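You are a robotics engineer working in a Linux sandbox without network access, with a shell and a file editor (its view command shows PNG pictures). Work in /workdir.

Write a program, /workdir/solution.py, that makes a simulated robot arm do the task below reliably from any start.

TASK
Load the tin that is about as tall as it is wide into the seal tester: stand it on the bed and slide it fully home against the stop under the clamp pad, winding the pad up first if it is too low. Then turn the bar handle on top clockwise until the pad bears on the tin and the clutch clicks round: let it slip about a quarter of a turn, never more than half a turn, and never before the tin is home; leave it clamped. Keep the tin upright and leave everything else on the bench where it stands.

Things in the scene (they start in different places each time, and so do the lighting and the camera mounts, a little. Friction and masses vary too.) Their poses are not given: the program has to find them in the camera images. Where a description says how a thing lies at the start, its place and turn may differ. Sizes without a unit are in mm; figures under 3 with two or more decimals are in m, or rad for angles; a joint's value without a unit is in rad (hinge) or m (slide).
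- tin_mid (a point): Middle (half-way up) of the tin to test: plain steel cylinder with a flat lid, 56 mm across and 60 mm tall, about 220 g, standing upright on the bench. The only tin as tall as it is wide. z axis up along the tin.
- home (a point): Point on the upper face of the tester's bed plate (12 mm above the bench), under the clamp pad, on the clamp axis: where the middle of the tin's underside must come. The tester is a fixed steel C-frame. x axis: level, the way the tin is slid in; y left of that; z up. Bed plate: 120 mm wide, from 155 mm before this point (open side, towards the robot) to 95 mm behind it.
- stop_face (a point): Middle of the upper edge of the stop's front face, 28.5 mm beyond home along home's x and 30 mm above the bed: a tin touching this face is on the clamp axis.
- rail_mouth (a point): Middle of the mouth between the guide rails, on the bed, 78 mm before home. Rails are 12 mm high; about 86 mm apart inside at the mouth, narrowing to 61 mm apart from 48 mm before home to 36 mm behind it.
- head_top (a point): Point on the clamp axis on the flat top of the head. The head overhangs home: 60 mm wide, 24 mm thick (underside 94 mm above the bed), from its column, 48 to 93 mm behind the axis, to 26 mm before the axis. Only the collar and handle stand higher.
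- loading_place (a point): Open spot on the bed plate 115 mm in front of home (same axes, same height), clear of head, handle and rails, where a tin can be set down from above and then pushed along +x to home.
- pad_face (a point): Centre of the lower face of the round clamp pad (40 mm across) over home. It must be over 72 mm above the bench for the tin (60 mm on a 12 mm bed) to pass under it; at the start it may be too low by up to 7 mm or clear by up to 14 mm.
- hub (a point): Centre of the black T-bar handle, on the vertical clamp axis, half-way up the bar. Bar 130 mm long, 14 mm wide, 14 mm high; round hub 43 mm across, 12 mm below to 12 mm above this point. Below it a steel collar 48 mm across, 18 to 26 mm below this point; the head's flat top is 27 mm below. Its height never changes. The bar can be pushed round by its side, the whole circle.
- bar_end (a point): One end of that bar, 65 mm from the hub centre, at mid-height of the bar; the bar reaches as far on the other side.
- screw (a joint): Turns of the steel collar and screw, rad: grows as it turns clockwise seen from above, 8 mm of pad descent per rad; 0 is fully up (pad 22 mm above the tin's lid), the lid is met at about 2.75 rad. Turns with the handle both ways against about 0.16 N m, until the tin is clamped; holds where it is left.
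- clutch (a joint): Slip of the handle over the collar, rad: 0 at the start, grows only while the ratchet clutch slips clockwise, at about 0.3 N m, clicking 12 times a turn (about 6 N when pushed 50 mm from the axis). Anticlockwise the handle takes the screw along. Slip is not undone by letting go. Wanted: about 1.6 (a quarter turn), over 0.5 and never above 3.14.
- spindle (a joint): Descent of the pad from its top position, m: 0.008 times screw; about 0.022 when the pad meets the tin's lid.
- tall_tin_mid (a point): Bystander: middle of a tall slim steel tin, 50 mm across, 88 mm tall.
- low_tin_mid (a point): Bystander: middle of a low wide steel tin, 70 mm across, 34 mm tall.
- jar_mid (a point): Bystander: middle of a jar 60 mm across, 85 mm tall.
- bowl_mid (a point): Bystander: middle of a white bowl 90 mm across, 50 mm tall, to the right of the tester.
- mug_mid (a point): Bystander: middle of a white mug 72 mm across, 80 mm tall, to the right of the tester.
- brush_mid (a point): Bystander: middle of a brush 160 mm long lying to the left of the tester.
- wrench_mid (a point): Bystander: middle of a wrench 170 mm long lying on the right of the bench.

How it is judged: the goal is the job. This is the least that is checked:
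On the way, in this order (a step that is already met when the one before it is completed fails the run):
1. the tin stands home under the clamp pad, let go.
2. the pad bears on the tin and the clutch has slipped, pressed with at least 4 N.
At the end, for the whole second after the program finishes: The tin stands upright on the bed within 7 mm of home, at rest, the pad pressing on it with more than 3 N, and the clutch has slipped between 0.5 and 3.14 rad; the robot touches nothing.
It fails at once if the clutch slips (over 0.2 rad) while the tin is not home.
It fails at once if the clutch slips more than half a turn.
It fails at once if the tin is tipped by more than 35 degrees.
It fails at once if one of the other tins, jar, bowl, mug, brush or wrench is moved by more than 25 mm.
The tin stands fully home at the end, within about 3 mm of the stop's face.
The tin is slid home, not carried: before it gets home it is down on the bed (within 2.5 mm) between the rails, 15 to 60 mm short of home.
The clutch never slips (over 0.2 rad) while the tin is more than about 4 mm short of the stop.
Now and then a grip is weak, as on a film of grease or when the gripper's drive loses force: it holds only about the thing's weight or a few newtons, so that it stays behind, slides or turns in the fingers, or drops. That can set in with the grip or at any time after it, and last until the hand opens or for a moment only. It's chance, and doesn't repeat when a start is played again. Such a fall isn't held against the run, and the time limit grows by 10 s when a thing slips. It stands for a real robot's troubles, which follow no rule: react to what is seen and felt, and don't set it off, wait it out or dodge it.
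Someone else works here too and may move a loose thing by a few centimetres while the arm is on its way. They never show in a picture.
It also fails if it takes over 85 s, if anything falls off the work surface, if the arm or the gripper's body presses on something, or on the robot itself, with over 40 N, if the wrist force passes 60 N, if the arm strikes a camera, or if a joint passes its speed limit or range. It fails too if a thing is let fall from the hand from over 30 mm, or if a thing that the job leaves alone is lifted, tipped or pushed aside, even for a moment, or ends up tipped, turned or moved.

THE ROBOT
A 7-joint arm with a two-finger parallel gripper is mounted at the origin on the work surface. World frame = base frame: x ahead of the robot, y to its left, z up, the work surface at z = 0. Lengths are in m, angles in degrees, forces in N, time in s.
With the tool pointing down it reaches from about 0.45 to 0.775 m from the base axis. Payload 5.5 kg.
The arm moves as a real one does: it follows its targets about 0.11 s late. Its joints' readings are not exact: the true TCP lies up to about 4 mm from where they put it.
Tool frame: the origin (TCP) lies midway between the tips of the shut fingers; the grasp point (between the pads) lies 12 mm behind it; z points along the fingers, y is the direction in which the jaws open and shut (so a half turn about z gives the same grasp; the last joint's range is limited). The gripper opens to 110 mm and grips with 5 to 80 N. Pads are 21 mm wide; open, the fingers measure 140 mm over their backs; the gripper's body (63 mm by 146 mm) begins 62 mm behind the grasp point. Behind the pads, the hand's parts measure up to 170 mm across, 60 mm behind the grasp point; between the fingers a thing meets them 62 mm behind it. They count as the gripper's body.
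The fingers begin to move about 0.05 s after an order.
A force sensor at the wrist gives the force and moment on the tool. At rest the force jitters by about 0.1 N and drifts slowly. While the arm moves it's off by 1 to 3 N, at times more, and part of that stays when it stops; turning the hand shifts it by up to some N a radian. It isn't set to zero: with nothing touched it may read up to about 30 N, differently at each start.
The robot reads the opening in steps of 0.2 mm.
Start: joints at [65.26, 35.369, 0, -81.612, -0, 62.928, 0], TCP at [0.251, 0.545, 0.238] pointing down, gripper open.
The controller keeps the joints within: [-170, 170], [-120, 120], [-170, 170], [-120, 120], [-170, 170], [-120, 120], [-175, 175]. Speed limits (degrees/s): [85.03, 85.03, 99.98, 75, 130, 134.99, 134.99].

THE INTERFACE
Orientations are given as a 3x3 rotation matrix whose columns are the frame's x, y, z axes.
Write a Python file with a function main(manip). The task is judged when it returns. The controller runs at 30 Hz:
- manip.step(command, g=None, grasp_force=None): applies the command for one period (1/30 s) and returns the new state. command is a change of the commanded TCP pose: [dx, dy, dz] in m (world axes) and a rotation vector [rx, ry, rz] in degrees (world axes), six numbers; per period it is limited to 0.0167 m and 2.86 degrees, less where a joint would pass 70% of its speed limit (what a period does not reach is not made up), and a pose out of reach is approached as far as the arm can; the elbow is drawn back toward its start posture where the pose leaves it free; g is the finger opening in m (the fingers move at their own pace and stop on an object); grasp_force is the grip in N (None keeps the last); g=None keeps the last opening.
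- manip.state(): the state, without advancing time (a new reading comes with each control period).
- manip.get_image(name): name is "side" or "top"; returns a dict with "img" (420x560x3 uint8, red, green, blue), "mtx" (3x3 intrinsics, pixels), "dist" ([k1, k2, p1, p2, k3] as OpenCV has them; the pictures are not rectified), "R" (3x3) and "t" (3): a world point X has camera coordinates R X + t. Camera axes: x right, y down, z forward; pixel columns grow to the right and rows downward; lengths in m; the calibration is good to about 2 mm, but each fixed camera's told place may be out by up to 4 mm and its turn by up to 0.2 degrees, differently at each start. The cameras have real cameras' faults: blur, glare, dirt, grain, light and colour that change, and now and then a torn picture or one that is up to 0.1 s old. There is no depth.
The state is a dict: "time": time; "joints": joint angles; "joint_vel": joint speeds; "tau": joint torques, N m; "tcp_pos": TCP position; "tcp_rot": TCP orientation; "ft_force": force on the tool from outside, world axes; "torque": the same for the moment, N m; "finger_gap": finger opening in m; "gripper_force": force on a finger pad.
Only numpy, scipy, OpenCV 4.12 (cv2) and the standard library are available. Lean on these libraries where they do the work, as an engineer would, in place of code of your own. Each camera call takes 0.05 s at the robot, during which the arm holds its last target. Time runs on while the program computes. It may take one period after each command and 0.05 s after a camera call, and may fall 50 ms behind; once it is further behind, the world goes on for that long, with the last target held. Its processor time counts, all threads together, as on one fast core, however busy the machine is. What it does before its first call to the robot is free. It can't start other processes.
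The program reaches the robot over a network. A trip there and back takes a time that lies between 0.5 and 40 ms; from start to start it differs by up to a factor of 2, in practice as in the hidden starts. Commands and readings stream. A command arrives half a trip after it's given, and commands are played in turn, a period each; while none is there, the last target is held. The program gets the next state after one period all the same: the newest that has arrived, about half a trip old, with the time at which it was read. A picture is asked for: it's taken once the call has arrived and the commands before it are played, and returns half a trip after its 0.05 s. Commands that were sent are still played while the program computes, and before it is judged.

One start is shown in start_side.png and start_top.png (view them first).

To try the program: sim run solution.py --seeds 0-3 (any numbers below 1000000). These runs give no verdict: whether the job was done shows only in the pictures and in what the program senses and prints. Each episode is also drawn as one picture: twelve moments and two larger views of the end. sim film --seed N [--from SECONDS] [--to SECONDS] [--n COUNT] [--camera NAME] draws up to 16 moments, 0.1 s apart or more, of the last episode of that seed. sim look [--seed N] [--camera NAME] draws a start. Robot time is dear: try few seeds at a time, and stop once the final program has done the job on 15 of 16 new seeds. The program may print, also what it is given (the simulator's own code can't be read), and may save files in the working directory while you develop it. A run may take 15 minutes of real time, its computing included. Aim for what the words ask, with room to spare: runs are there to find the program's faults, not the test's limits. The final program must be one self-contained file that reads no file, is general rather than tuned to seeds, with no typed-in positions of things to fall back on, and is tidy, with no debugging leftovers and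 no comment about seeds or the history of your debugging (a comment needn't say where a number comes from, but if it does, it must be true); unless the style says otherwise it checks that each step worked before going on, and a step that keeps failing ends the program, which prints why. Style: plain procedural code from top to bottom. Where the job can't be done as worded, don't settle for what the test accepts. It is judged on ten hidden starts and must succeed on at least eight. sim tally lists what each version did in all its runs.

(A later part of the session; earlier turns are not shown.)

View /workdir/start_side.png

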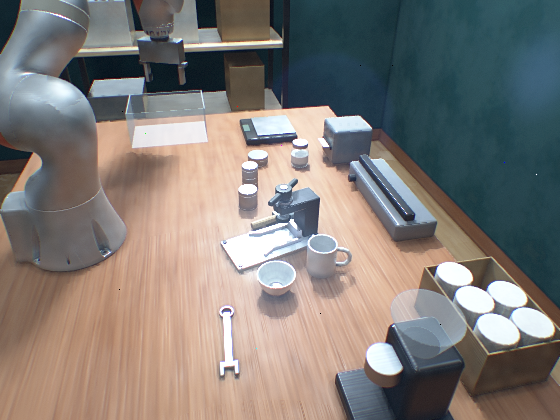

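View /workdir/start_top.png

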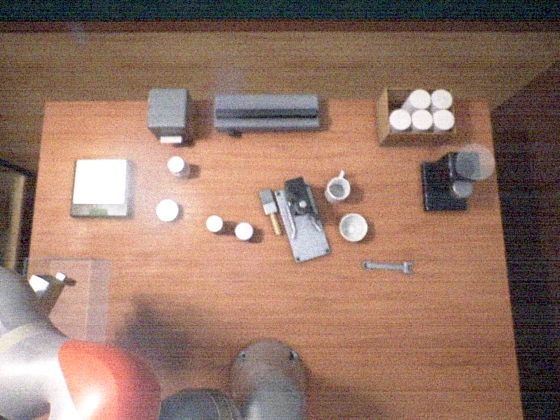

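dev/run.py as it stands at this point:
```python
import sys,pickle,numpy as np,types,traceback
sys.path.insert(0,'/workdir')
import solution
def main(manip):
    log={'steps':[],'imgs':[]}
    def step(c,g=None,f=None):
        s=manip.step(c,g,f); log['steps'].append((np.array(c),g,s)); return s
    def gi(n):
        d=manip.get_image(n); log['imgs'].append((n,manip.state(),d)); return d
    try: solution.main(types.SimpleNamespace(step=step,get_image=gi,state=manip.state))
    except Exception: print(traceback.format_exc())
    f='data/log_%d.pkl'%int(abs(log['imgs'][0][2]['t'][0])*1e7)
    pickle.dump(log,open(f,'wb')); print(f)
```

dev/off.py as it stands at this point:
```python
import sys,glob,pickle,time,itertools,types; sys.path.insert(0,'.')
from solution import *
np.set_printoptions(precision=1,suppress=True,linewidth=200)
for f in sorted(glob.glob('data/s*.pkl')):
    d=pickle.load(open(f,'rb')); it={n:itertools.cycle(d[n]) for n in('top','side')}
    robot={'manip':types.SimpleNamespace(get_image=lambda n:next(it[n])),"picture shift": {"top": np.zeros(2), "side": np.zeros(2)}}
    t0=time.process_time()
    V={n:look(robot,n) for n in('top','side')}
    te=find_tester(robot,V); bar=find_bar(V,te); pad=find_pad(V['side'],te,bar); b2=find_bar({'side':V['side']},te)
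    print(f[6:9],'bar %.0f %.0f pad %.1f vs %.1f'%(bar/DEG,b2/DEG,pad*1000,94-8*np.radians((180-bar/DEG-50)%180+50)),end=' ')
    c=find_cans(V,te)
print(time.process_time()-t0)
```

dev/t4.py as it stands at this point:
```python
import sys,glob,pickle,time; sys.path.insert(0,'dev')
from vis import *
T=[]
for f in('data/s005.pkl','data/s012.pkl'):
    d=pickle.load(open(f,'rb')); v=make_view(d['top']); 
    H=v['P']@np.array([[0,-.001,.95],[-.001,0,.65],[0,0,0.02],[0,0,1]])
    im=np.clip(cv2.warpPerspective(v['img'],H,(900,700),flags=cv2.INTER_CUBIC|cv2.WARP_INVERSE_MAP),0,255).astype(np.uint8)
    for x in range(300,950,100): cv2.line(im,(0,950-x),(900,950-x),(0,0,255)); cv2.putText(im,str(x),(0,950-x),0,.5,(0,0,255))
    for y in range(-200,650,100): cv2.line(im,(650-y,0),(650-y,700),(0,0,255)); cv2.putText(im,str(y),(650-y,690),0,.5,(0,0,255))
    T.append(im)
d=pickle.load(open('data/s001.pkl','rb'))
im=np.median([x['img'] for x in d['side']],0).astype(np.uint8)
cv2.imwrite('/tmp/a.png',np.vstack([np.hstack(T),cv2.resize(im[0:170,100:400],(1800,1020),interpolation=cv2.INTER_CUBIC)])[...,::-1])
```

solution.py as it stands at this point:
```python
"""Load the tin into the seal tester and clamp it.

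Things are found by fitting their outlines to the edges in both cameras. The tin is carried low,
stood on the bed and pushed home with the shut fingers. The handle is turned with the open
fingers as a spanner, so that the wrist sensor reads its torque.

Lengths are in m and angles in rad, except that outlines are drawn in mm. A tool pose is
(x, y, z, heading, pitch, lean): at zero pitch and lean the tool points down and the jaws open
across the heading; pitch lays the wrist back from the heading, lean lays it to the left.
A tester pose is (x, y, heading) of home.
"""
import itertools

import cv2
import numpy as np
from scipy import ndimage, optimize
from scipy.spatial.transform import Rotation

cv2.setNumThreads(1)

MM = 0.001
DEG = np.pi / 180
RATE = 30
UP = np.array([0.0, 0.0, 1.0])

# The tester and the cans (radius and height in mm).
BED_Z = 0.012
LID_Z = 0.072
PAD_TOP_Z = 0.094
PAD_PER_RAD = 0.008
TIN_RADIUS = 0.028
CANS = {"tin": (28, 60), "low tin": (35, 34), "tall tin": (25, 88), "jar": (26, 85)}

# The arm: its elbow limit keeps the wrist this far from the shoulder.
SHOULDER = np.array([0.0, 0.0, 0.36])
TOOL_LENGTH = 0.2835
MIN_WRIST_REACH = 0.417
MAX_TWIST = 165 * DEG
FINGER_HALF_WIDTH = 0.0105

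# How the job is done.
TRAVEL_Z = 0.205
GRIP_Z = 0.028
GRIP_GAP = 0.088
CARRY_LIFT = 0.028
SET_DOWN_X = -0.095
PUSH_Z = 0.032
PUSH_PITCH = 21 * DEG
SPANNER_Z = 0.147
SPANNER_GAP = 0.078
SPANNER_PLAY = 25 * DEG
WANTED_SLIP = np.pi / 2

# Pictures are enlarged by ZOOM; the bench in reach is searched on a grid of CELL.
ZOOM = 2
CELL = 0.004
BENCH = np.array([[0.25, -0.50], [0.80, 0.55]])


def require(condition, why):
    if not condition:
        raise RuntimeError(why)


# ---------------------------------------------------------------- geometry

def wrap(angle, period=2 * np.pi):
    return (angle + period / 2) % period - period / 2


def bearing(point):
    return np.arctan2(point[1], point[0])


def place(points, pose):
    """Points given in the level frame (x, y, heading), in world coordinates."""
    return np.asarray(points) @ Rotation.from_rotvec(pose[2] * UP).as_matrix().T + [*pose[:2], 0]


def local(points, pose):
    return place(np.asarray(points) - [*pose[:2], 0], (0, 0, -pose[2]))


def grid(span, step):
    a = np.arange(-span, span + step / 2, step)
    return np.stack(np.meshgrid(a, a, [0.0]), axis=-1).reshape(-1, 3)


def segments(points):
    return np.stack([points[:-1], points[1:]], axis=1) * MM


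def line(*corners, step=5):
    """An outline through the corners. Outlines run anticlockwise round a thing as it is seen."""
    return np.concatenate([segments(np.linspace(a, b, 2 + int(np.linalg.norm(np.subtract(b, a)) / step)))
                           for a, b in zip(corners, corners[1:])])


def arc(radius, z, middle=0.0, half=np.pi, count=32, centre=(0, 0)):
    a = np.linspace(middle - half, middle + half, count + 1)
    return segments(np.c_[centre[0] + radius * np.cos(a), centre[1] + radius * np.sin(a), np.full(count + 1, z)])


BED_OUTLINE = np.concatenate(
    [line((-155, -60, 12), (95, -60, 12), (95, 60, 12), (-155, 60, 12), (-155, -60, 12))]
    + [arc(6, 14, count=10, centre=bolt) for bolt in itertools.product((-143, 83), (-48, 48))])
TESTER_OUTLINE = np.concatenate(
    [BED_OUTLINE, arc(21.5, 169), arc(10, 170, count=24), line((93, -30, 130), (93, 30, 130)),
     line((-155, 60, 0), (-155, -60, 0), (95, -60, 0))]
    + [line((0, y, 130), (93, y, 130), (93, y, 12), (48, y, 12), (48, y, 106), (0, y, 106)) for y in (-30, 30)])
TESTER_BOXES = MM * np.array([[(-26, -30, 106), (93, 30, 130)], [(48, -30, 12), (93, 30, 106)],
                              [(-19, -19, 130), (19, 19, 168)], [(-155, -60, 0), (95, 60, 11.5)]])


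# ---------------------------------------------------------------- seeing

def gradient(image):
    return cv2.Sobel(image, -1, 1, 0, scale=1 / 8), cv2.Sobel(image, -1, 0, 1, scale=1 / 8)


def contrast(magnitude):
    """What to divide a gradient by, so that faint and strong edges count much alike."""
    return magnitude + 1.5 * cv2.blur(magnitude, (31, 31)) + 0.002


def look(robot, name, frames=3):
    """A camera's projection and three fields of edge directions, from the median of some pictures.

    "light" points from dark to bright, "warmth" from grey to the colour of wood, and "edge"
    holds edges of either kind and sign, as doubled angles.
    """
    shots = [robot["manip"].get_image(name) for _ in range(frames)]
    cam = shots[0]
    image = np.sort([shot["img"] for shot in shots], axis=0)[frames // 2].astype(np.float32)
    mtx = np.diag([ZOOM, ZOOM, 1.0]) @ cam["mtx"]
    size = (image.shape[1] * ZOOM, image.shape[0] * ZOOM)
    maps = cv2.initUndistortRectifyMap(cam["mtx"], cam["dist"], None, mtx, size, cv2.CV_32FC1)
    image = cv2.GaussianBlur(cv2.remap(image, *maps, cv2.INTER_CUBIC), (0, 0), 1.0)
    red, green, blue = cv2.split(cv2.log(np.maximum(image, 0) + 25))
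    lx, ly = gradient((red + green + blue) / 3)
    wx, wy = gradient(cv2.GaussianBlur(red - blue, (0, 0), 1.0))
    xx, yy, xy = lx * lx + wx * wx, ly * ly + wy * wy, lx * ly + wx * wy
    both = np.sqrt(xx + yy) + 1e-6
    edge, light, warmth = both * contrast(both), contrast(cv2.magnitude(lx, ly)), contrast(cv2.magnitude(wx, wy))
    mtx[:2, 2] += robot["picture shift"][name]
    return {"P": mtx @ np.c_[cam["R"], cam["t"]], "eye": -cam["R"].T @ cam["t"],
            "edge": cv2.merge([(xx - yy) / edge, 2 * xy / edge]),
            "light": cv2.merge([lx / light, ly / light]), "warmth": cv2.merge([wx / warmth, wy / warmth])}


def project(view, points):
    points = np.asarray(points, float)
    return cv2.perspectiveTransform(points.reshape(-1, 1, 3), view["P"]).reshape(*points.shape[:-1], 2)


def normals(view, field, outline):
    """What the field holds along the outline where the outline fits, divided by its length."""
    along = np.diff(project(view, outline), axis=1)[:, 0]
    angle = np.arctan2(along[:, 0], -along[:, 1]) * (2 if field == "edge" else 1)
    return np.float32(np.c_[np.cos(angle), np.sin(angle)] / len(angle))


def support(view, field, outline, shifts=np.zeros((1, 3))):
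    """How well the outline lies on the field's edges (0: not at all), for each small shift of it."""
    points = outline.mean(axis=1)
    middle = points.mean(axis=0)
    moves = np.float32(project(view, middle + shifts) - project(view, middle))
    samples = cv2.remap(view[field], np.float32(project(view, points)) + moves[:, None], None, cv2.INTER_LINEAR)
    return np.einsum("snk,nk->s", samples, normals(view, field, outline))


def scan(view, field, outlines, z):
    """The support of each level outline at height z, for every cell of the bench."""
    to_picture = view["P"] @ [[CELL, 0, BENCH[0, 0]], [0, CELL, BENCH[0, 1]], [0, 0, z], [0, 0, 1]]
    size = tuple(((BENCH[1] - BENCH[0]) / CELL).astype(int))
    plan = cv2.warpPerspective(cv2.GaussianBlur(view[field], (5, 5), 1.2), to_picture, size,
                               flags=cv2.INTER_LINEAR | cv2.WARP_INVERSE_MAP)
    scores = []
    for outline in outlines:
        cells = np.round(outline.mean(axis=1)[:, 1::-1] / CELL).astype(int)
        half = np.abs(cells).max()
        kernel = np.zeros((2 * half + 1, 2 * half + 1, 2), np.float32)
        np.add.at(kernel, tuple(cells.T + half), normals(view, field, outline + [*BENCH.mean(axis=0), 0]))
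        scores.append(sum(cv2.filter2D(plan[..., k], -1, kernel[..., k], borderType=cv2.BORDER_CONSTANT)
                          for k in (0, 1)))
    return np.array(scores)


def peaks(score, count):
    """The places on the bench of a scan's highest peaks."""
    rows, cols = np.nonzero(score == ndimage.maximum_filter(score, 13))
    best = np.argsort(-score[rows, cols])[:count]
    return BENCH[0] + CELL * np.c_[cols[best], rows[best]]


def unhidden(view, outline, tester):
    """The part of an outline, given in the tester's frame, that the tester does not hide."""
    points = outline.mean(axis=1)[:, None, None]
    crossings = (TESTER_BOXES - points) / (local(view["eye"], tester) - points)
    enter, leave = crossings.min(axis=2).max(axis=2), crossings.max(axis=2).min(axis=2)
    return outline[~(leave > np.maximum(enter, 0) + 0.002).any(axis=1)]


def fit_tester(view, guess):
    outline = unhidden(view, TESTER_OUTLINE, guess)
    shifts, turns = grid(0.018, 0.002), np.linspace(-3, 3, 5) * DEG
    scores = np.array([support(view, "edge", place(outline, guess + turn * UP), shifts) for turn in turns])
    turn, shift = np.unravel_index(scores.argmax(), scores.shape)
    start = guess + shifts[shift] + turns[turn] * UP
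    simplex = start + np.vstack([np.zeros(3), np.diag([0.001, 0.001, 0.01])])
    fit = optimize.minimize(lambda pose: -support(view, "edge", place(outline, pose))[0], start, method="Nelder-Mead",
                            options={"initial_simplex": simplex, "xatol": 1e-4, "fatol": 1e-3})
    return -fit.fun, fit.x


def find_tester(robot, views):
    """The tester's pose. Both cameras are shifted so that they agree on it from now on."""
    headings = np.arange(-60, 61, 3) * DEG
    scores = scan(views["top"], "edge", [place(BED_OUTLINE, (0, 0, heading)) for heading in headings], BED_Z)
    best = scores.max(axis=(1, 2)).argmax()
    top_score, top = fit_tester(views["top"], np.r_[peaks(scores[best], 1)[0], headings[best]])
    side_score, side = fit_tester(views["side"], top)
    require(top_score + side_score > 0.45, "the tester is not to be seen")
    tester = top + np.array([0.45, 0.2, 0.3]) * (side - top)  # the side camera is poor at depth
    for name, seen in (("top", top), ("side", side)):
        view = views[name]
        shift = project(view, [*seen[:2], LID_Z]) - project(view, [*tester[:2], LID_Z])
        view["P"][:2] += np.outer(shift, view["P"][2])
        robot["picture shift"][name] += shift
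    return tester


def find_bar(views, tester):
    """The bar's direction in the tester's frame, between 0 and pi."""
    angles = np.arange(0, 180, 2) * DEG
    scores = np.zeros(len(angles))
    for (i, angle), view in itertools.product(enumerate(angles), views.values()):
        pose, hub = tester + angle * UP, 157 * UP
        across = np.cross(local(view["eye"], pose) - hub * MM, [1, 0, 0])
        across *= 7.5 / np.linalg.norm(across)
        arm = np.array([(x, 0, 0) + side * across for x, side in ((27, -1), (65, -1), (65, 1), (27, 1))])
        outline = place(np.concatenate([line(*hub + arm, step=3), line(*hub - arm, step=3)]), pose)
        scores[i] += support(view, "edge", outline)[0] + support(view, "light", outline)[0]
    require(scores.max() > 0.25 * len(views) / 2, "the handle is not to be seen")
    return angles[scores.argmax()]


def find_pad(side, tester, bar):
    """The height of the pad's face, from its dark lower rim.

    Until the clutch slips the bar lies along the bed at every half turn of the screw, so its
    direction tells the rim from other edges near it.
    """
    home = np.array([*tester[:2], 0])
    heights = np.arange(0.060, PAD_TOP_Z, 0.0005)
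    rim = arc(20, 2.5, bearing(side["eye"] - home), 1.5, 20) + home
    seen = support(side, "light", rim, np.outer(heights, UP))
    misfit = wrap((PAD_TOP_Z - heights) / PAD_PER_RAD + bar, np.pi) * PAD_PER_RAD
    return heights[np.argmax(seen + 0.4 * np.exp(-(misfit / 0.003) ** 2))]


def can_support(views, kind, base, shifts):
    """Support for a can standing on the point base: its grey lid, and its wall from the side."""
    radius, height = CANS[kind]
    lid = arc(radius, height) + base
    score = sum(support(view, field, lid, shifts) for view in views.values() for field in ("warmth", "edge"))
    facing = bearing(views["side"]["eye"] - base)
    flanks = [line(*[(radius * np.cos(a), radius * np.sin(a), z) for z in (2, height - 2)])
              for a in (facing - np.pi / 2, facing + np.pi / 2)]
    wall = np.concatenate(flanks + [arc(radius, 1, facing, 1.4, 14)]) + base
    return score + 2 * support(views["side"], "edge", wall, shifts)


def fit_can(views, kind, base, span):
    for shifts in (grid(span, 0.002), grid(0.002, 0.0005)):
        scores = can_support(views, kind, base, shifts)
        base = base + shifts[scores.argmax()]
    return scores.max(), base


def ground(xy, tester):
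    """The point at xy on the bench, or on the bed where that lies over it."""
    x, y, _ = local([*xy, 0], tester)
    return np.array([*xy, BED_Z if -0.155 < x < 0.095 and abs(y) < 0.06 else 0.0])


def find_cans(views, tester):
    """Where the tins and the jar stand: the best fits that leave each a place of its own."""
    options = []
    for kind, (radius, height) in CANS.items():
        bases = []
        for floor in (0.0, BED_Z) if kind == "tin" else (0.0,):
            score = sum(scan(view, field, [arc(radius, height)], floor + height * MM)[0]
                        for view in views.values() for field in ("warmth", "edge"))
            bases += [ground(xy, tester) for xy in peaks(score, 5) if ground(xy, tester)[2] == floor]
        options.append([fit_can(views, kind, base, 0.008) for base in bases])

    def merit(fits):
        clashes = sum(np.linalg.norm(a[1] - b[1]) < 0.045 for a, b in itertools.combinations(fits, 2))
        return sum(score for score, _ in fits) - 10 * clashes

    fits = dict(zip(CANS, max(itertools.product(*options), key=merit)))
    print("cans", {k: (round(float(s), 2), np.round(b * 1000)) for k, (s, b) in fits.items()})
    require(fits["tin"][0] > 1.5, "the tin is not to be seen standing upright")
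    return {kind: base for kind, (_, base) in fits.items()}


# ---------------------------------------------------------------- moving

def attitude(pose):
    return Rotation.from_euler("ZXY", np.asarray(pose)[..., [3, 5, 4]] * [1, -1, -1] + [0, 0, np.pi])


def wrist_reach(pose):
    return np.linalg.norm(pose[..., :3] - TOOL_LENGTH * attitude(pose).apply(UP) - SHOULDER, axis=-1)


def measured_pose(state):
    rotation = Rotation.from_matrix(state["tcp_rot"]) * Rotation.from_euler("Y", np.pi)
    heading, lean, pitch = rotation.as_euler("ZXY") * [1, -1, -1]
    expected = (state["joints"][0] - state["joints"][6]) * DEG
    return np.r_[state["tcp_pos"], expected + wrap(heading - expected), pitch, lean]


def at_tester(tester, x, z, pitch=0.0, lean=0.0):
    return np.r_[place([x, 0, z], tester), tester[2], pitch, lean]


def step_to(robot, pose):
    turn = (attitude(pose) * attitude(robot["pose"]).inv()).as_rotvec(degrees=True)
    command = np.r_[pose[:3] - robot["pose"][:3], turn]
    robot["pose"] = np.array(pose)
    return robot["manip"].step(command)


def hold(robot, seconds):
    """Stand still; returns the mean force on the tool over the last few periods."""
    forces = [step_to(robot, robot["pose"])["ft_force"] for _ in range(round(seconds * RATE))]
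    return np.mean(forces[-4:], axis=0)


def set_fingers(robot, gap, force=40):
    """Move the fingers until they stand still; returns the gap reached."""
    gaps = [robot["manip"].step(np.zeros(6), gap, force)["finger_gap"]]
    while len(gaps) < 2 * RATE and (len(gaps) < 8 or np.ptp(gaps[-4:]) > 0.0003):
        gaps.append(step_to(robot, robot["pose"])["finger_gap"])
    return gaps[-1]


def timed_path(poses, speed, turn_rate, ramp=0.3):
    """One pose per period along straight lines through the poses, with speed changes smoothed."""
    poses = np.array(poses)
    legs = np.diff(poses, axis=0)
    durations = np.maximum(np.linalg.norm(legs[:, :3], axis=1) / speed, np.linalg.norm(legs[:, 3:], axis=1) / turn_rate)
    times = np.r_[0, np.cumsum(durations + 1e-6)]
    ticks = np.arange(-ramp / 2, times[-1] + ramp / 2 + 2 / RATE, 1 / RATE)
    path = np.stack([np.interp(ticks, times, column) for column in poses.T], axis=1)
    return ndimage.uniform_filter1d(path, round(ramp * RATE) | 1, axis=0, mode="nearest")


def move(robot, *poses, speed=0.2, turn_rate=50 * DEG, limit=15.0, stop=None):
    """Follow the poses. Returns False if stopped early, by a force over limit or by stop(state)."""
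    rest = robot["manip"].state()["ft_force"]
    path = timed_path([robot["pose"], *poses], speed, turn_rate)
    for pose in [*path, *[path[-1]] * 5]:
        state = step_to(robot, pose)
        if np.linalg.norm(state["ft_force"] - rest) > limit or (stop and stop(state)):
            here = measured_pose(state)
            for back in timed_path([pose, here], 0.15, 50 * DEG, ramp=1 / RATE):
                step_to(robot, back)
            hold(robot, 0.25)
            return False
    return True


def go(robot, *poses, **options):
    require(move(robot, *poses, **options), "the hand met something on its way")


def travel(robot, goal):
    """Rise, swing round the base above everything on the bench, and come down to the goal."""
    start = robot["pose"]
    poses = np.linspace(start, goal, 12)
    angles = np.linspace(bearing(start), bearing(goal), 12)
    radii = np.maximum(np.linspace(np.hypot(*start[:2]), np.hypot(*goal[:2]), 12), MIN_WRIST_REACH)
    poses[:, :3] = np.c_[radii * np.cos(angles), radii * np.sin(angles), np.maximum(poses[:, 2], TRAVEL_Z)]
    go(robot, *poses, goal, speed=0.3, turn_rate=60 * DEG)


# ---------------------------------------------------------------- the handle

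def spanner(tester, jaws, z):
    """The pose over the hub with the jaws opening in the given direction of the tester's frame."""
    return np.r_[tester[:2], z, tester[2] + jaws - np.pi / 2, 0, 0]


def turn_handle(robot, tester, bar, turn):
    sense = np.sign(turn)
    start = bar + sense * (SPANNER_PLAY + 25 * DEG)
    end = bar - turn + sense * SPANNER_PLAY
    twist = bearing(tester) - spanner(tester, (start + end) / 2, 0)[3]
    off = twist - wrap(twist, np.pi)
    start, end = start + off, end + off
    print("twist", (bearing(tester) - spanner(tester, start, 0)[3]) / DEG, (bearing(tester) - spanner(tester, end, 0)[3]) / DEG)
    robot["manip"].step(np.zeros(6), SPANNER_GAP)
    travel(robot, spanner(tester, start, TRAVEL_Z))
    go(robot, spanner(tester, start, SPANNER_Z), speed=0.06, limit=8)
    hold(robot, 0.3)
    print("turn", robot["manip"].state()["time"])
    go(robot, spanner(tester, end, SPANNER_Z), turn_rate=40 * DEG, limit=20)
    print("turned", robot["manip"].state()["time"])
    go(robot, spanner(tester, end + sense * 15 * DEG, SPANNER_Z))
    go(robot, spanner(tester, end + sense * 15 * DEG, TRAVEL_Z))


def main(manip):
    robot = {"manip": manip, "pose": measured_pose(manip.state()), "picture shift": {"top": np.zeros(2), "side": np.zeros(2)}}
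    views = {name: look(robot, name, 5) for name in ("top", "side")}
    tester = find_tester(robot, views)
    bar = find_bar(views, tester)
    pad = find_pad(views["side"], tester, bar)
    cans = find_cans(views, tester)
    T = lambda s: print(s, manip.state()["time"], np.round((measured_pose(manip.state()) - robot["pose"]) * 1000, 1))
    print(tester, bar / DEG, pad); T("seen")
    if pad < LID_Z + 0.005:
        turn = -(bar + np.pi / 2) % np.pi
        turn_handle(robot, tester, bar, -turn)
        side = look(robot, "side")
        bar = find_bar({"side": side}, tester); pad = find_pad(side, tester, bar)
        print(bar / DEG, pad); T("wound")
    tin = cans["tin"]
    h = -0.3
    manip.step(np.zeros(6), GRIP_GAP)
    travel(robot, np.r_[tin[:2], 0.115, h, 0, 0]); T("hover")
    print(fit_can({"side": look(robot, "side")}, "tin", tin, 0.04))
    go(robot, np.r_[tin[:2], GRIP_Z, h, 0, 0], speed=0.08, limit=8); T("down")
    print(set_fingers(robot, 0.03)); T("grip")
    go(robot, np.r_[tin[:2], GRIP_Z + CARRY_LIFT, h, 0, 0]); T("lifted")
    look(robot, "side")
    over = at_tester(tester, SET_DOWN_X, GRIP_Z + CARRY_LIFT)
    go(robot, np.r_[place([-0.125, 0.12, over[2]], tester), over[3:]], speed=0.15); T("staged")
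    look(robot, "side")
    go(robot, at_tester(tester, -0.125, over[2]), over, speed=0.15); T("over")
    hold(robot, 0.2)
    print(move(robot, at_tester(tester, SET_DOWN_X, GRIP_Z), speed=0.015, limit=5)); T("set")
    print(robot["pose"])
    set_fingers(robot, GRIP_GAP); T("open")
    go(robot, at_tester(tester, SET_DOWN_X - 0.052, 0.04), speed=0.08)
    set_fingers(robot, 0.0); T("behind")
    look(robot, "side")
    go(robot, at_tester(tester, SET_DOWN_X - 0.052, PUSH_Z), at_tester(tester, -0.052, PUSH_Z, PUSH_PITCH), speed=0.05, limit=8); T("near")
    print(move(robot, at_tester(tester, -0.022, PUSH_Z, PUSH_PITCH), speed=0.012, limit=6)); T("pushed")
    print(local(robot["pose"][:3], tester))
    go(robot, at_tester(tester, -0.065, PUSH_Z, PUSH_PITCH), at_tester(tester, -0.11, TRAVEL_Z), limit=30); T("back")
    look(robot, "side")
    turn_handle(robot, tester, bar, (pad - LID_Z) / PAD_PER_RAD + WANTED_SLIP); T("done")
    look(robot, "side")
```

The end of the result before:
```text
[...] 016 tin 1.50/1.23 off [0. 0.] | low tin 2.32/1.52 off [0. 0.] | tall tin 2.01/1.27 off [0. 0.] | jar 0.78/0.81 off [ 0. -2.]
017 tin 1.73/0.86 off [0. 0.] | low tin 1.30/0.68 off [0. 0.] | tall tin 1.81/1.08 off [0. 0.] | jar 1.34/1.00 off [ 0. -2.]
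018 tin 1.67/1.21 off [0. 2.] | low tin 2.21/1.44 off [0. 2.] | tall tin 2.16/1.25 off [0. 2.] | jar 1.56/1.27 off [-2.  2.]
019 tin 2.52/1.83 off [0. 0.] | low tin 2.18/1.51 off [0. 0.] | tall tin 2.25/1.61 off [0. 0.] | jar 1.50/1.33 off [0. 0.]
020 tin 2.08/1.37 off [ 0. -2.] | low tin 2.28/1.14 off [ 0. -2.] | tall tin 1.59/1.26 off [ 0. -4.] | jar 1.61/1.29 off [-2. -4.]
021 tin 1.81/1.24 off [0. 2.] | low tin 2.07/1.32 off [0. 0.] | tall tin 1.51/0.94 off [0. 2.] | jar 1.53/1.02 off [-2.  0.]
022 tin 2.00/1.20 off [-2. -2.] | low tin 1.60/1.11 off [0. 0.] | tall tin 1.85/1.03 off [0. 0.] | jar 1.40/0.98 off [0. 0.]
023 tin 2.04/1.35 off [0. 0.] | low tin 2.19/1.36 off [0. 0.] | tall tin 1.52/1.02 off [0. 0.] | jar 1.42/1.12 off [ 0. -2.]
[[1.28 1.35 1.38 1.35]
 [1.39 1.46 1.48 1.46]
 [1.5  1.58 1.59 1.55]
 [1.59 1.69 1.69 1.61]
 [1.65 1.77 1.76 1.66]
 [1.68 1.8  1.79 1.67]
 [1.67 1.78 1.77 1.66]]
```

```bash
cd /workdir; python3 - <<'E'
s=open('solution.py').read()
s=s.replace('from scipy import ndimage, optimize\n','from scipy import ndimage, optimize, sparse, spatial\nfrom scipy.sparse.csgraph import dijkstra\n')
s=s.replace('"jar": (26, 85)}','"jar": (28, 84)}')
i=s.index('# The arm: its'); j=s.index('# Pictures are enlarged')
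s=s[:i]+'''# The arm: its elbow limit keeps the wrist MIN_WRIST_REACH from the shoulder.
SHOULDER = np.array([0.0, 0.0, 0.36])
TOOL_LENGTH = 0.2835
MIN_WRIST_REACH = 0.417
MAX_TWIST = 168 * DEG

# Heights of the finger tips.
TRAVEL_Z = 0.205
SPANNER_Z = 0.147
HOVER_Z = 0.112
CARRY_Z = 0.074  # a tin that slides out of the fingers leaves them before it can snag on the bed
CARRY_OVER_Z = 0.145
GRIP_Z = 0.038  # above whatever the tin stands on
PUSH_Z = 0.032  # below the top of the stop

# Places of the finger tips along the tester's x, and the pitch that keeps the hand off its head.
SET_DOWN_X = -0.095
BEHIND_X = -0.152
PUSHED_HOME_X = -0.038
PUSH_PITCH = 21 * DEG

GRIP_GAP = 0.088
SPANNER_GAP = 0.078
SPANNER_PLAY = 25 * DEG  # between the line of the jaws and the bar that they push
PAD_CLEARANCE = 0.005
WANTED_SLIP = np.pi / 2

'''+s[j:]
s=s.replace('scores.max() > 0.25 * len(views) / 2','scores.max() > 0.25')
s=s.replace('peaks(score, 5)','peaks(score, 6)').replace('< 0.045 for a, b','< 0.058 for a, b')
i=s.index('    fits = dict(zip(CANS')
s=s[:i]+'''    fits = dict(zip(CANS, max(itertools.product(*options), key=merit)))
    require(fits["tin"][0] > 1.5, "the tin is not to be seen standing upright")
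    return {kind: {"base": base, "side score": can_support({"side": views["side"]}, kind, base, grid(0.002, 0.002)).max()}
            for kind, (_, base) in fits.items()}


def here_and_elsewhere(side, kind, base):
    """The side camera's best support for a can near base, and a few centimetres from it."""
    shifts = grid(0.05, 0.002)
    scores = can_support({"side": side}, kind, base, shifts)
    near = np.linalg.norm(shifts, axis=1) < 0.011
    return scores[near].max(), scores[~near].max()


def cans_stand_still(robot, cans):
    """The hand may hide a bystander, which therefore counts as moved only if it is seen elsewhere."""
    side = look(robot, "side")
    for kind, can in cans.items():
        here, elsewhere = here_and_elsewhere(side, kind, can["base"])
        print("DBG still", kind, "%.2f %.2f was %.2f" % (here, elsewhere, can["side score"]))
        if kind == "tin" and here < max(elsewhere, 0.7 * can["side score"]):
            return False
        if elsewhere > max(here + 0.3, 0.85 * can["side score"]):
            return False
    return True


def tin_seen_short(robot, tester):
    """Whether the side camera sees the tin between the rails rather than at home."""
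    xs = np.arange(-0.08, 0.003, 0.001)
    shifts = place([(x, y, 0) for x in xs for y in (-0.002, 0, 0.002)], (0, 0, tester[2]))
    scores = can_support({"side": look(robot, "side")}, "tin", place(BED_Z * UP, tester), shifts)
    scores = scores.reshape(len(xs), -1).max(axis=1)
    print("DBG home", xs[scores.argmax()].round(4), "%.2f %.2f" % (scores[xs > -0.005].max(), scores[xs <= -0.005].max()))
    return scores[xs <= -0.005].max() > scores[xs > -0.005].max() + 0.3


# ---------------------------------------------------------------- moving

def attitude(pose):
    return Rotation.from_euler("ZXY", pose[..., [3, 5, 4]] * [1, -1, -1] + [0, 0, np.pi])


def wrist_offset(pose):
    return pose[..., :3] - TOOL_LENGTH * attitude(pose).apply(UP) - SHOULDER


def within_reach(poses):
    """The poses, with the wrist tilted outwards where it would come too near the shoulder."""
    offset = wrist_offset(poses)
    tilt = np.maximum(MIN_WRIST_REACH - np.linalg.norm(offset, axis=1), 0) / TOOL_LENGTH
    outwards = bearing(offset.T) - poses[:, 3]
    return poses + np.c_[np.zeros((len(poses), 4)), -tilt * np.cos(outwards), tilt * np.sin(outwards)]


def measured_pose(state):
    rotation = Rotation.from_matrix(state["tcp_rot"]) * Rotation.from_euler("Y", np.pi)
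    heading, lean, pitch = rotation.as_euler("ZXY") * [1, -1, -1]
    unwrapped = (state["joints"][0] - state["joints"][6]) * DEG
    return np.r_[state["tcp_pos"], unwrapped + wrap(heading - unwrapped), pitch, lean]


def upright(xy, z, heading):
    return np.r_[xy[:2], z, heading, 0, 0]


def at_tester(tester, x, z, pitch=0.0, lean=0.0):
    return np.r_[place([x, 0, z], tester), tester[2], pitch, lean]


def step_to(robot, pose):
    turn = (attitude(pose) * attitude(robot["pose"]).inv()).as_rotvec(degrees=True)
    command = np.r_[pose[:3] - robot["pose"][:3], turn]
    robot["pose"] = pose
    return robot["manip"].step(command)


def hold(robot, seconds):
    """Stand still; returns the moment about the vertical at the end."""
    moments = [step_to(robot, robot["pose"])["torque"][2] for _ in range(round(seconds * RATE))]
    return np.mean(moments[-4:])


def order_fingers(robot, gap, force=40):
    robot["manip"].step(np.zeros(6), gap, force)


def set_fingers(robot, gap, force=40):
    """Move the fingers and wait until they stand still; returns the gap reached."""
    order_fingers(robot, gap, force)
    gaps = []
    while len(gaps) < 2 * RATE and (len(gaps) < 8 or np.ptp(gaps[-4:]) > 0.0003):
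        gaps.append(step_to(robot, robot["pose"])["finger_gap"])
    return gaps[-1]


def timed_path(poses, speed, turn_rate, ramp):
    """One pose per period along straight lines through the poses, smoothed over ramp seconds."""
    poses = np.array(poses)
    legs = np.diff(poses, axis=0)
    durations = np.maximum(np.linalg.norm(legs[:, :3], axis=1) / speed, np.linalg.norm(legs[:, 3:], axis=1) / turn_rate)
    times = np.r_[0, np.cumsum(durations + 1e-6)]
    ticks = np.arange(-ramp / 2, times[-1] + ramp / 2 + 2 / RATE, 1 / RATE)
    path = np.stack([np.interp(ticks, times, column) for column in poses.T], axis=1)
    return ndimage.uniform_filter1d(within_reach(path), round(ramp * RATE) | 1, axis=0, mode="nearest")


def force_jump(states):
    """The force just met. It is measured against the last half second, as the sensor's zero wanders."""
    earlier = states[-18:-5] or states[:1]
    return states[-1]["ft_force"] - np.median([state["ft_force"] for state in earlier], axis=0)


def move(robot, *poses, speed=0.15, turn_rate=50 * DEG, until=None):
    """Follow the poses. Stops early, and returns True, once until(the states so far) holds."""
    for _ in range(3):
        states = [robot["manip"].state()]
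        path = timed_path([robot["pose"], *poses], speed, turn_rate, 0.3)
        for pose in [*path, *[path[-1]] * 5]:
            states.append(step_to(robot, pose))
            met = until is not None and until(states)
            if met or np.linalg.norm(force_jump(states)) > 20:
                for back in timed_path([pose, measured_pose(states[-1])], 0.2, 60 * DEG, 0):
                    step_to(robot, back)
                hold(robot, 0.25)
                require(met, "the hand ran into something")
                return True
        if np.all(np.abs(measured_pose(states[-1]) - path[-1]) < [0.002] * 3 + [1.5 * DEG] * 3):
            return False
        print("DBG resync", np.round(measured_pose(states[-1]) - path[-1], 4))
        hold(robot, 0.2)
        robot["pose"], poses = measured_pose(robot["manip"].state()), poses[-1:]
    raise RuntimeError("the arm does not get to where it is sent")


def travel(robot, goal):
    """Rise, swing round the base above everything on the bench, and come down to the goal."""
    start = robot["pose"]
    poses = np.linspace(start, goal, 12)
    angles = np.linspace(bearing(start), bearing(goal), 12)
    radii = np.linspace(np.hypot(*start[:2]), np.hypot(*goal[:2]), 12)
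    poses[:, :3] = np.c_[radii * np.cos(angles), radii * np.sin(angles), np.maximum(poses[:, 2], TRAVEL_Z)]
    move(robot, *poses, np.r_[goal[:2], max(goal[2], HOVER_Z), goal[3:]], speed=0.3, turn_rate=55 * DEG)
    if goal[2] < HOVER_Z:
        move(robot, goal, speed=0.08)


# ---------------------------------------------------------------- the handle

def engage_handle(robot, tester, bar, turn):
    """Lower the open fingers round the hub, ready to turn the bar by turn (anticlockwise positive).

    Returns the tool's heading at which they meet the bar.
    """
    sense = np.sign(turn)
    meeting = tester[2] + bar - np.pi / 2 - sense * SPANNER_PLAY
    twist = bearing(tester) - (meeting + turn / 2)
    meeting += twist - wrap(twist, np.pi)  # of the bar's two ends, the one that suits the last joint
    start = meeting - sense * 25 * DEG
    order_fingers(robot, SPANNER_GAP)
    travel(robot, upright(tester, TRAVEL_Z, start))
    move(robot, upright(tester, SPANNER_Z, start), speed=0.06)
    return meeting


def turn_handle(robot, tester, heading, until=None):
    heading = bearing(tester) + np.clip(heading - bearing(tester), -MAX_TWIST, MAX_TWIST)
    return move(robot, upright(tester, SPANNER_Z, heading), turn_rate=40 * DEG, until=until)


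def leave_handle(robot, tester, turn):
    """Back off from the bar and rise; returns the torque with which the fingers had pressed on it."""
    pressing = hold(robot, 0.15)
    heading = robot["pose"][3] - np.sign(turn) * 15 * DEG
    turn_handle(robot, tester, heading)
    free = hold(robot, 0.15)
    move(robot, upright(tester, TRAVEL_Z, heading))
    print("DBG released %.3f" % (np.sign(turn) * (free - pressing)))
    return np.sign(turn) * (free - pressing)


def make_way(robot, tester, bar, pad):
    """If the pad is too low for the tin, or the bar in the hand's way, wind until neither is.

    Returns the bar's direction and the pad's height.
    """
    if pad >= LID_Z + PAD_CLEARANCE and abs(bar - np.pi / 2) < 35 * DEG:
        return bar, pad
    turns = np.arange(-89.5, 180) * DEG
    pads = pad + turns * PAD_PER_RAD
    turns = turns[(pads > LID_Z + PAD_CLEARANCE) & (pads < PAD_TOP_Z - 0.004)]
    turn = turns[np.abs(np.cos(bar + turns)).argmin()]
    meeting = engage_handle(robot, tester, bar, turn)
    jammed = turn_handle(robot, tester, meeting + turn,
                         until=lambda states: abs(states[-1]["torque"][2] - states[0]["torque"][2]) > 0.7)
    torque = leave_handle(robot, tester, turn)
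    require(not jammed, "the handle jammed while winding")
    require(torque > 0.05, "the fingers did not feel the handle while winding")
    print(f"wound the pad by {turn * PAD_PER_RAD / MM:+.1f} mm")
    return (bar + turn) % np.pi, pad + turn * PAD_PER_RAD


def clamp(robot, tester, bar, pad):
    """Wind the pad down on to the tin, and on for a quarter turn from where the clutch gives."""
    to_lid = (pad - LID_Z) / PAD_PER_RAD
    turn = -(to_lid + WANTED_SLIP)
    expected = engage_handle(robot, tester, bar, turn) - to_lid

    def clutch_gives(states):
        moments = [state["torque"][2] for state in states[-12:]]
        due = measured_pose(states[-1])[3] < expected + 15 * DEG
        return due and np.median(moments[-3:]) - np.median(moments[:7]) > 0.06

    felt = turn_handle(robot, tester, expected - 40 * DEG, until=clutch_gives)
    onset = robot["pose"][3] + 2 * DEG if felt else expected
    print("DBG onset", felt, "%.1f" % ((expected - onset) / DEG))
    turn_handle(robot, tester, onset - WANTED_SLIP)
    slip = onset - robot["pose"][3]
    torque = leave_handle(robot, tester, turn)
    require(felt or torque > 0.22, "the clutch was not felt to slip")
    print(f"clamped: the clutch slipped about {slip:.2f} rad at {torque:.2f} N m")


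# ---------------------------------------------------------------- the tin

def room(points, discs):
    """The distance from each point to the nearest of the discs (x, y, radius)."""
    return (spatial.distance.cdist(points[:, :2], discs[:, :2]) - discs[:, 2]).min(axis=1)


def jaw_room(points, headings, reach, discs):
    """The same for the nearer of two spots that lie reach to either side along the jaws."""
    side = reach * np.c_[-np.sin(headings), np.cos(headings)]
    return np.minimum(room(points[:, :2] + side, discs), room(points[:, :2] - side, discs))


def bystanders(cans, taller_than=0):
    return np.array([[*cans[kind]["base"][:2], (radius + 3) * MM] for kind, (radius, height) in CANS.items()
                     if kind != "tin" and height * MM > taller_than])


def grip_heading(tester, bar, cans):
    """The heading nearest the tester's that keeps the fingers off the cans and the hand off the tester."""
    turns = np.arange(-90, 91, 5) * DEG
    headings, tin = tester[2] + turns, cans["tin"]["base"][None]
    parts = [(0, 0, 0.040), (0.06, 0, 0.045)] + [(r * np.cos(bar), r * np.sin(bar), 0.012) for r in (-0.058, 0.058)]
    fingers = jaw_room(tin, headings, GRIP_GAP / 2 + 0.008, bystanders(cans, 0.03)) - 0.013
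    body = jaw_room(tin, headings, 0.055, place(parts, tester)) - 0.035
    return headings[np.argmax(np.minimum(np.minimum(fingers, body), 0.025) - 0.005 * np.abs(turns))]


def carry_route(tester, cans):
    """The way from the tin to the bed: round the cans, and not across the brush or the rails."""
    start, goal = cans["tin"]["base"][:2], place([SET_DOWN_X, 0, 0], tester)[:2]
    cells = np.stack(np.meshgrid(*[np.arange(*ends, 0.01) for ends in BENCH.T]), axis=-1).reshape(-1, 2)
    cells = np.vstack([start, goal, cells])
    x, y, _ = local(np.c_[cells, np.zeros(len(cells))], tester).T
    cost = (1 + np.interp(room(cells, bystanders(cans)), [0.035, 0.05, 0.07], [40, 3, 0])
            + np.interp(np.hypot(*cells.T), [0.38, 0.42, 0.70, 0.75], [100, 0, 0, 100])
            + np.interp(np.minimum(x + 0.125, 0.175 - y), [0, 0.03, 0.06], [0, 20, 200]))
    a, b = spatial.KDTree(cells).query_pairs(0.023, output_type="ndarray").T
    weights = np.linalg.norm(cells[a] - cells[b], axis=1) * (cost[a] + cost[b]) + 1e-9
    graph = sparse.csr_matrix((weights, (a, b)), shape=(len(cells),) * 2)
    onward = dijkstra(graph, directed=False, indices=1, return_predecessors=True)[1]
    route = [0]
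    while route[-1] != 1:
        route.append(onward[route[-1]])
    return cells[route]


def carry_poses(tester, cans, heading):
    """Poses along that route: low, but over the top for as long as a can is too near."""
    route = carry_route(tester, cans)
    headings = np.interp(np.linspace(0, 1, len(route)), [0.15, 0.6], [heading, tester[2]])
    tight = np.minimum(room(route, bystanders(cans)) - TIN_RADIUS,
                       jaw_room(route, headings, TIN_RADIUS + 0.008, bystanders(cans, 0.06)) - 0.013) < 0.008
    heights = np.full(len(route), CARRY_Z)
    if tight.any():
        heights[:np.flatnonzero(tight)[-1] + 3] = CARRY_OVER_Z
    poses = [upright(*pose) for pose in zip(route, heights, headings)]
    return poses + [at_tester(tester, SET_DOWN_X, CARRY_Z)]


def tin_gone(states):
    return states[-1]["finger_gap"] < 2 * TIN_RADIUS - 0.005


def load_tin(robot, tester, bar, cans, look_again):
    """Pick the tin up and stand it on the bed. Returns what went wrong, or None."""
    tin, heading = cans["tin"]["base"], grip_heading(tester, bar, cans)
    lift, *route = carry_poses(tester, cans, heading)
    print("DBG tin", tin.round(3), "heading %.0f lift %.3f" % ((heading - tester[2]) / DEG, lift[2]))
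    order_fingers(robot, GRIP_GAP)
    travel(robot, upright(tin, HOVER_Z, heading))
    if look_again and not cans_stand_still(robot, cans):
        return "something seems to have been moved"
    move(robot, upright(tin, tin[2] + GRIP_Z, heading), speed=0.08)
    if abs(set_fingers(robot, 0.04) - 2 * TIN_RADIUS) > 0.003:
        return "the fingers did not close on the tin"
    if move(robot, lift, speed=0.1, until=tin_gone) or tin_gone([robot["manip"].state()]):
        return "the tin stayed behind"
    if move(robot, *route, until=tin_gone):
        return "the tin slid out of the fingers"

    # A light grip lets the tin give way in the fingers as it meets the bed.
    set_fingers(robot, 0.04, force=8)
    move(robot, at_tester(tester, SET_DOWN_X, BED_Z + GRIP_Z - 0.003), speed=0.015,
         until=lambda states: force_jump(states)[2] > 5 or tin_gone(states))
    print("DBG set down z %.4f" % robot["pose"][2])
    if tin_gone([robot["manip"].state()]):
        return "the tin slid out of the fingers over the bed"
    require(set_fingers(robot, GRIP_GAP) > GRIP_GAP - 0.005, "the fingers do not open")
    return None


def push_lean(tester, cans):
    """The least sideways lean that leaves the arm room to pitch the hand clear of the head.

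    To the right the bowl limits it, to the left any can that the hand's low corner would meet.
    """
    most = 35 * DEG
    for kind in CANS.keys() - {"tin"}:
        x, y, _ = local(cans[kind]["base"], tester)
        if -0.22 < x < 0.02 and y < 0.16:
            most = min(most, np.interp(CANS[kind][1], [34, 88], [35, 8]) * DEG)
    leans = np.array(sorted(np.arange(-15 * DEG, most, DEG), key=abs))
    poses = np.array([at_tester(tester, PUSHED_HOME_X, PUSH_Z, PUSH_PITCH, lean) for lean in leans])
    pitches = within_reach(poses)[:, 4]
    best = np.argmax(np.minimum(pitches, PUSH_PITCH - DEG))
    require(pitches[best] > PUSH_PITCH - 4 * DEG, "the tester is too near the robot to push the tin home")
    return leans[best]


def push_home(robot, tester, cans):
    """From behind the tin, push it to the stop with the shut fingers. Returns whether it got there."""
    lean = push_lean(tester, cans)
    forward = place([1, 0, 0], (0, 0, tester[2]))
    set_fingers(robot, 0.0)
    move(robot, at_tester(tester, BEHIND_X, PUSH_Z, 0, lean), speed=0.06)
    stopped = move(robot, at_tester(tester, PUSHED_HOME_X - 0.014, PUSH_Z, PUSH_PITCH, lean), speed=0.045,
                   until=lambda states: force_jump(states) @ forward < -10)
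    stopped = stopped or move(robot, at_tester(tester, PUSHED_HOME_X + 0.014, PUSH_Z, PUSH_PITCH, lean), speed=0.01,
                              until=lambda states: force_jump(states) @ forward < -6)
    x = local(robot["pose"][:3], tester)[0]
    print("DBG push", stopped, "%.1f lean %.0f" % ((x - PUSHED_HOME_X) / MM, lean / DEG))
    move(robot, at_tester(tester, x - 0.025, PUSH_Z + 0.005, *robot["pose"][4:]), speed=0.06)
    move(robot, at_tester(tester, x - 0.07, HOVER_Z, PUSH_PITCH / 2, lean), at_tester(tester, -0.11, TRAVEL_Z))
    return stopped and abs(x - PUSHED_HOME_X) < 0.012 and not tin_seen_short(robot, tester)


# ---------------------------------------------------------------- the job

def look_with_both(robot):
    return {name: look(robot, name, frames=5) for name in ("top", "side")}


def do_job(robot):
    out_of_view = robot["pose"]
    views = look_with_both(robot)
    tester = find_tester(robot, views)
    bar = find_bar(views, tester)
    pad = find_pad(views["side"], tester, bar)
    cans = find_cans(views, tester)
    print(f"the pad stands {(pad - LID_Z) / MM:+.1f} mm from the height of the lid")
    print("DBG tester", tester.round(3), bar / DEG)

    bar, pad = make_way(robot, tester, bar, pad)

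    look_again = True
    for tries_left in range(4, -1, -1):
        trouble = load_tin(robot, tester, bar, cans, look_again)
        if trouble is None:
            break
        print(trouble)
        set_fingers(robot, GRIP_GAP)
        require(tries_left, "the tin could not be stood on the bed")
        move(robot, np.r_[robot["pose"][:2], max(robot["pose"][2], HOVER_Z), robot["pose"][3:]])
        travel(robot, out_of_view)
        before, cans = cans, find_cans(look_with_both(robot), tester)
        look_again = any(np.linalg.norm(cans[kind]["base"] - before[kind]["base"]) > 0.006 for kind in CANS)

    move(robot, at_tester(tester, BEHIND_X, robot["pose"][2]), speed=0.08)
    for tries_left in range(2, -1, -1):
        if push_home(robot, tester, cans):
            break
        print("the tin is not home")
        require(tries_left, "the tin does not slide home")
        travel(robot, at_tester(tester, BEHIND_X, BED_Z + GRIP_Z))
    print("the tin is home")

    clamp(robot, tester, bar, pad)


def main(manip):
    robot = {"manip": manip, "pose": measured_pose(manip.state()),
             "picture shift": {"top": np.zeros(2), "side": np.zeros(2)}}
    try:
        do_job(robot)
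    except RuntimeError as error:
        print("stopped:", error)
'''
open('solution.py','w').write(s)
s=open('dev/run.py').read()
s=s.replace("    f='data/log","    gi('side');gi('side');gi('side')\n    f='data/log")
open('dev/run.py','w').write(s)
E
cat > dev/off3.py <<'E'
import sys,glob,pickle,time,itertools,types; sys.path.insert(0,'.')
from solution import *
T=[]
for f in sorted(glob.glob('data/s*.pkl')):
    d=pickle.load(open(f,'rb')); it={n:itertools.cycle(d[n]) for n in('top','side')}
    robot={'manip':types.SimpleNamespace(get_image=lambda n:next(it[n])),"picture shift": {"top": np.zeros(2), "side": np.zeros(2)}}
    V={n:look(robot,n) for n in('top','side')}
    te=find_tester(robot,V); c=find_cans(V,te); t0=time.process_time(); h=grip_heading(te,np.pi/2,c); P=np.array(carry_poses(te,c,h)); t1=time.process_time()
    print(f[6:9],'h %.0f zmax %.3f lean %.0f t %.2f'%((h-te[2])/DEG,P[:,2].max(),push_lean(te,c)/DEG,t1-t0))
    cam=d['top'][0]
    H=V['top']['P']@np.array([[0,-.002,.8],[-.002,0,.45],[0,0,0.03],[0,0,1]]); H=np.diag([.5,.5,1])@H
    im=cv2.warpPerspective(cv2.undistort(cam['img'],cam['mtx'],cam['dist']),H,(375,250),flags=cv2.INTER_CUBIC|cv2.WARP_INVERSE_MAP)
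    px=lambda p:(int((.45-p[1])/.002),int((.8-p[0])/.002))
    for b in bystanders(c): cv2.circle(im,px(b),int(b[2]/.002),(0,0,255),1)
    for p in P: cv2.circle(im,px(p),2,(0,160,0) if p[2]<.1 else (255,0,0),-1)
    for sg in(-1,1): cv2.circle(im,px(P[0,:2]+sg*.052*np.array([-np.sin(h),np.cos(h)])),6,(0,0,0),1)
    cv2.putText(im,f[6:9],(5,20),0,0.6,(0,0,255),2);T.append(im)
g=lambda L,n:np.vstack([np.hstack(L[i:i+n]) for i in range(0,len(L),n)])[...,::-1]
cv2.imwrite('/tmp/a.png',g(T,4))
E
python3 dev/off3.py
```

View /tmp/a.png

```text
000 h -20 zmax 0.074 lean -0 t 0.01
001 h 0 zmax 0.074 lean -0 t 0.01
002 h 0 zmax 0.074 lean -0 t 0.01
003 h 0 zmax 0.074 lean -0 t 0.02
004 h 0 zmax 0.074 lean -0 t 0.02
005 h 0 zmax 0.074 lean -0 t 0.01
006 h 0 zmax 0.074 lean -0 t 0.02
007 h 0 zmax 0.074 lean -0 t 0.02
008 h 0 zmax 0.145 lean -0 t 0.01
009 h 0 zmax 0.074 lean -0 t 0.02
010 h 0 zmax 0.074 lean -0 t 0.01
011 h 0 zmax 0.074 lean 23 t 0.01
012 h 30 zmax 0.074 lean -0 t 0.01
013 h 0 zmax 0.074 lean -0 t 0.01
014 h 25 zmax 0.074 lean -0 t 0.01
015 h 30 zmax 0.145 lean -0 t 0.01
016 h 0 zmax 0.074 lean -0 t 0.01
017 h -35 zmax 0.074 lean -0 t 0.01
018 h 0 zmax 0.074 lean -0 t 0.01
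019 h 0 zmax 0.074 lean -0 t 0.01
020 h 0 zmax 0.074 lean -0 t 0.01
021 h 0 zmax 0.074 lean 1 t 0.01
022 h 0 zmax 0.074 lean -0 t 0.01
023 h 0 zmax 0.074 lean -0 t 0.01
```

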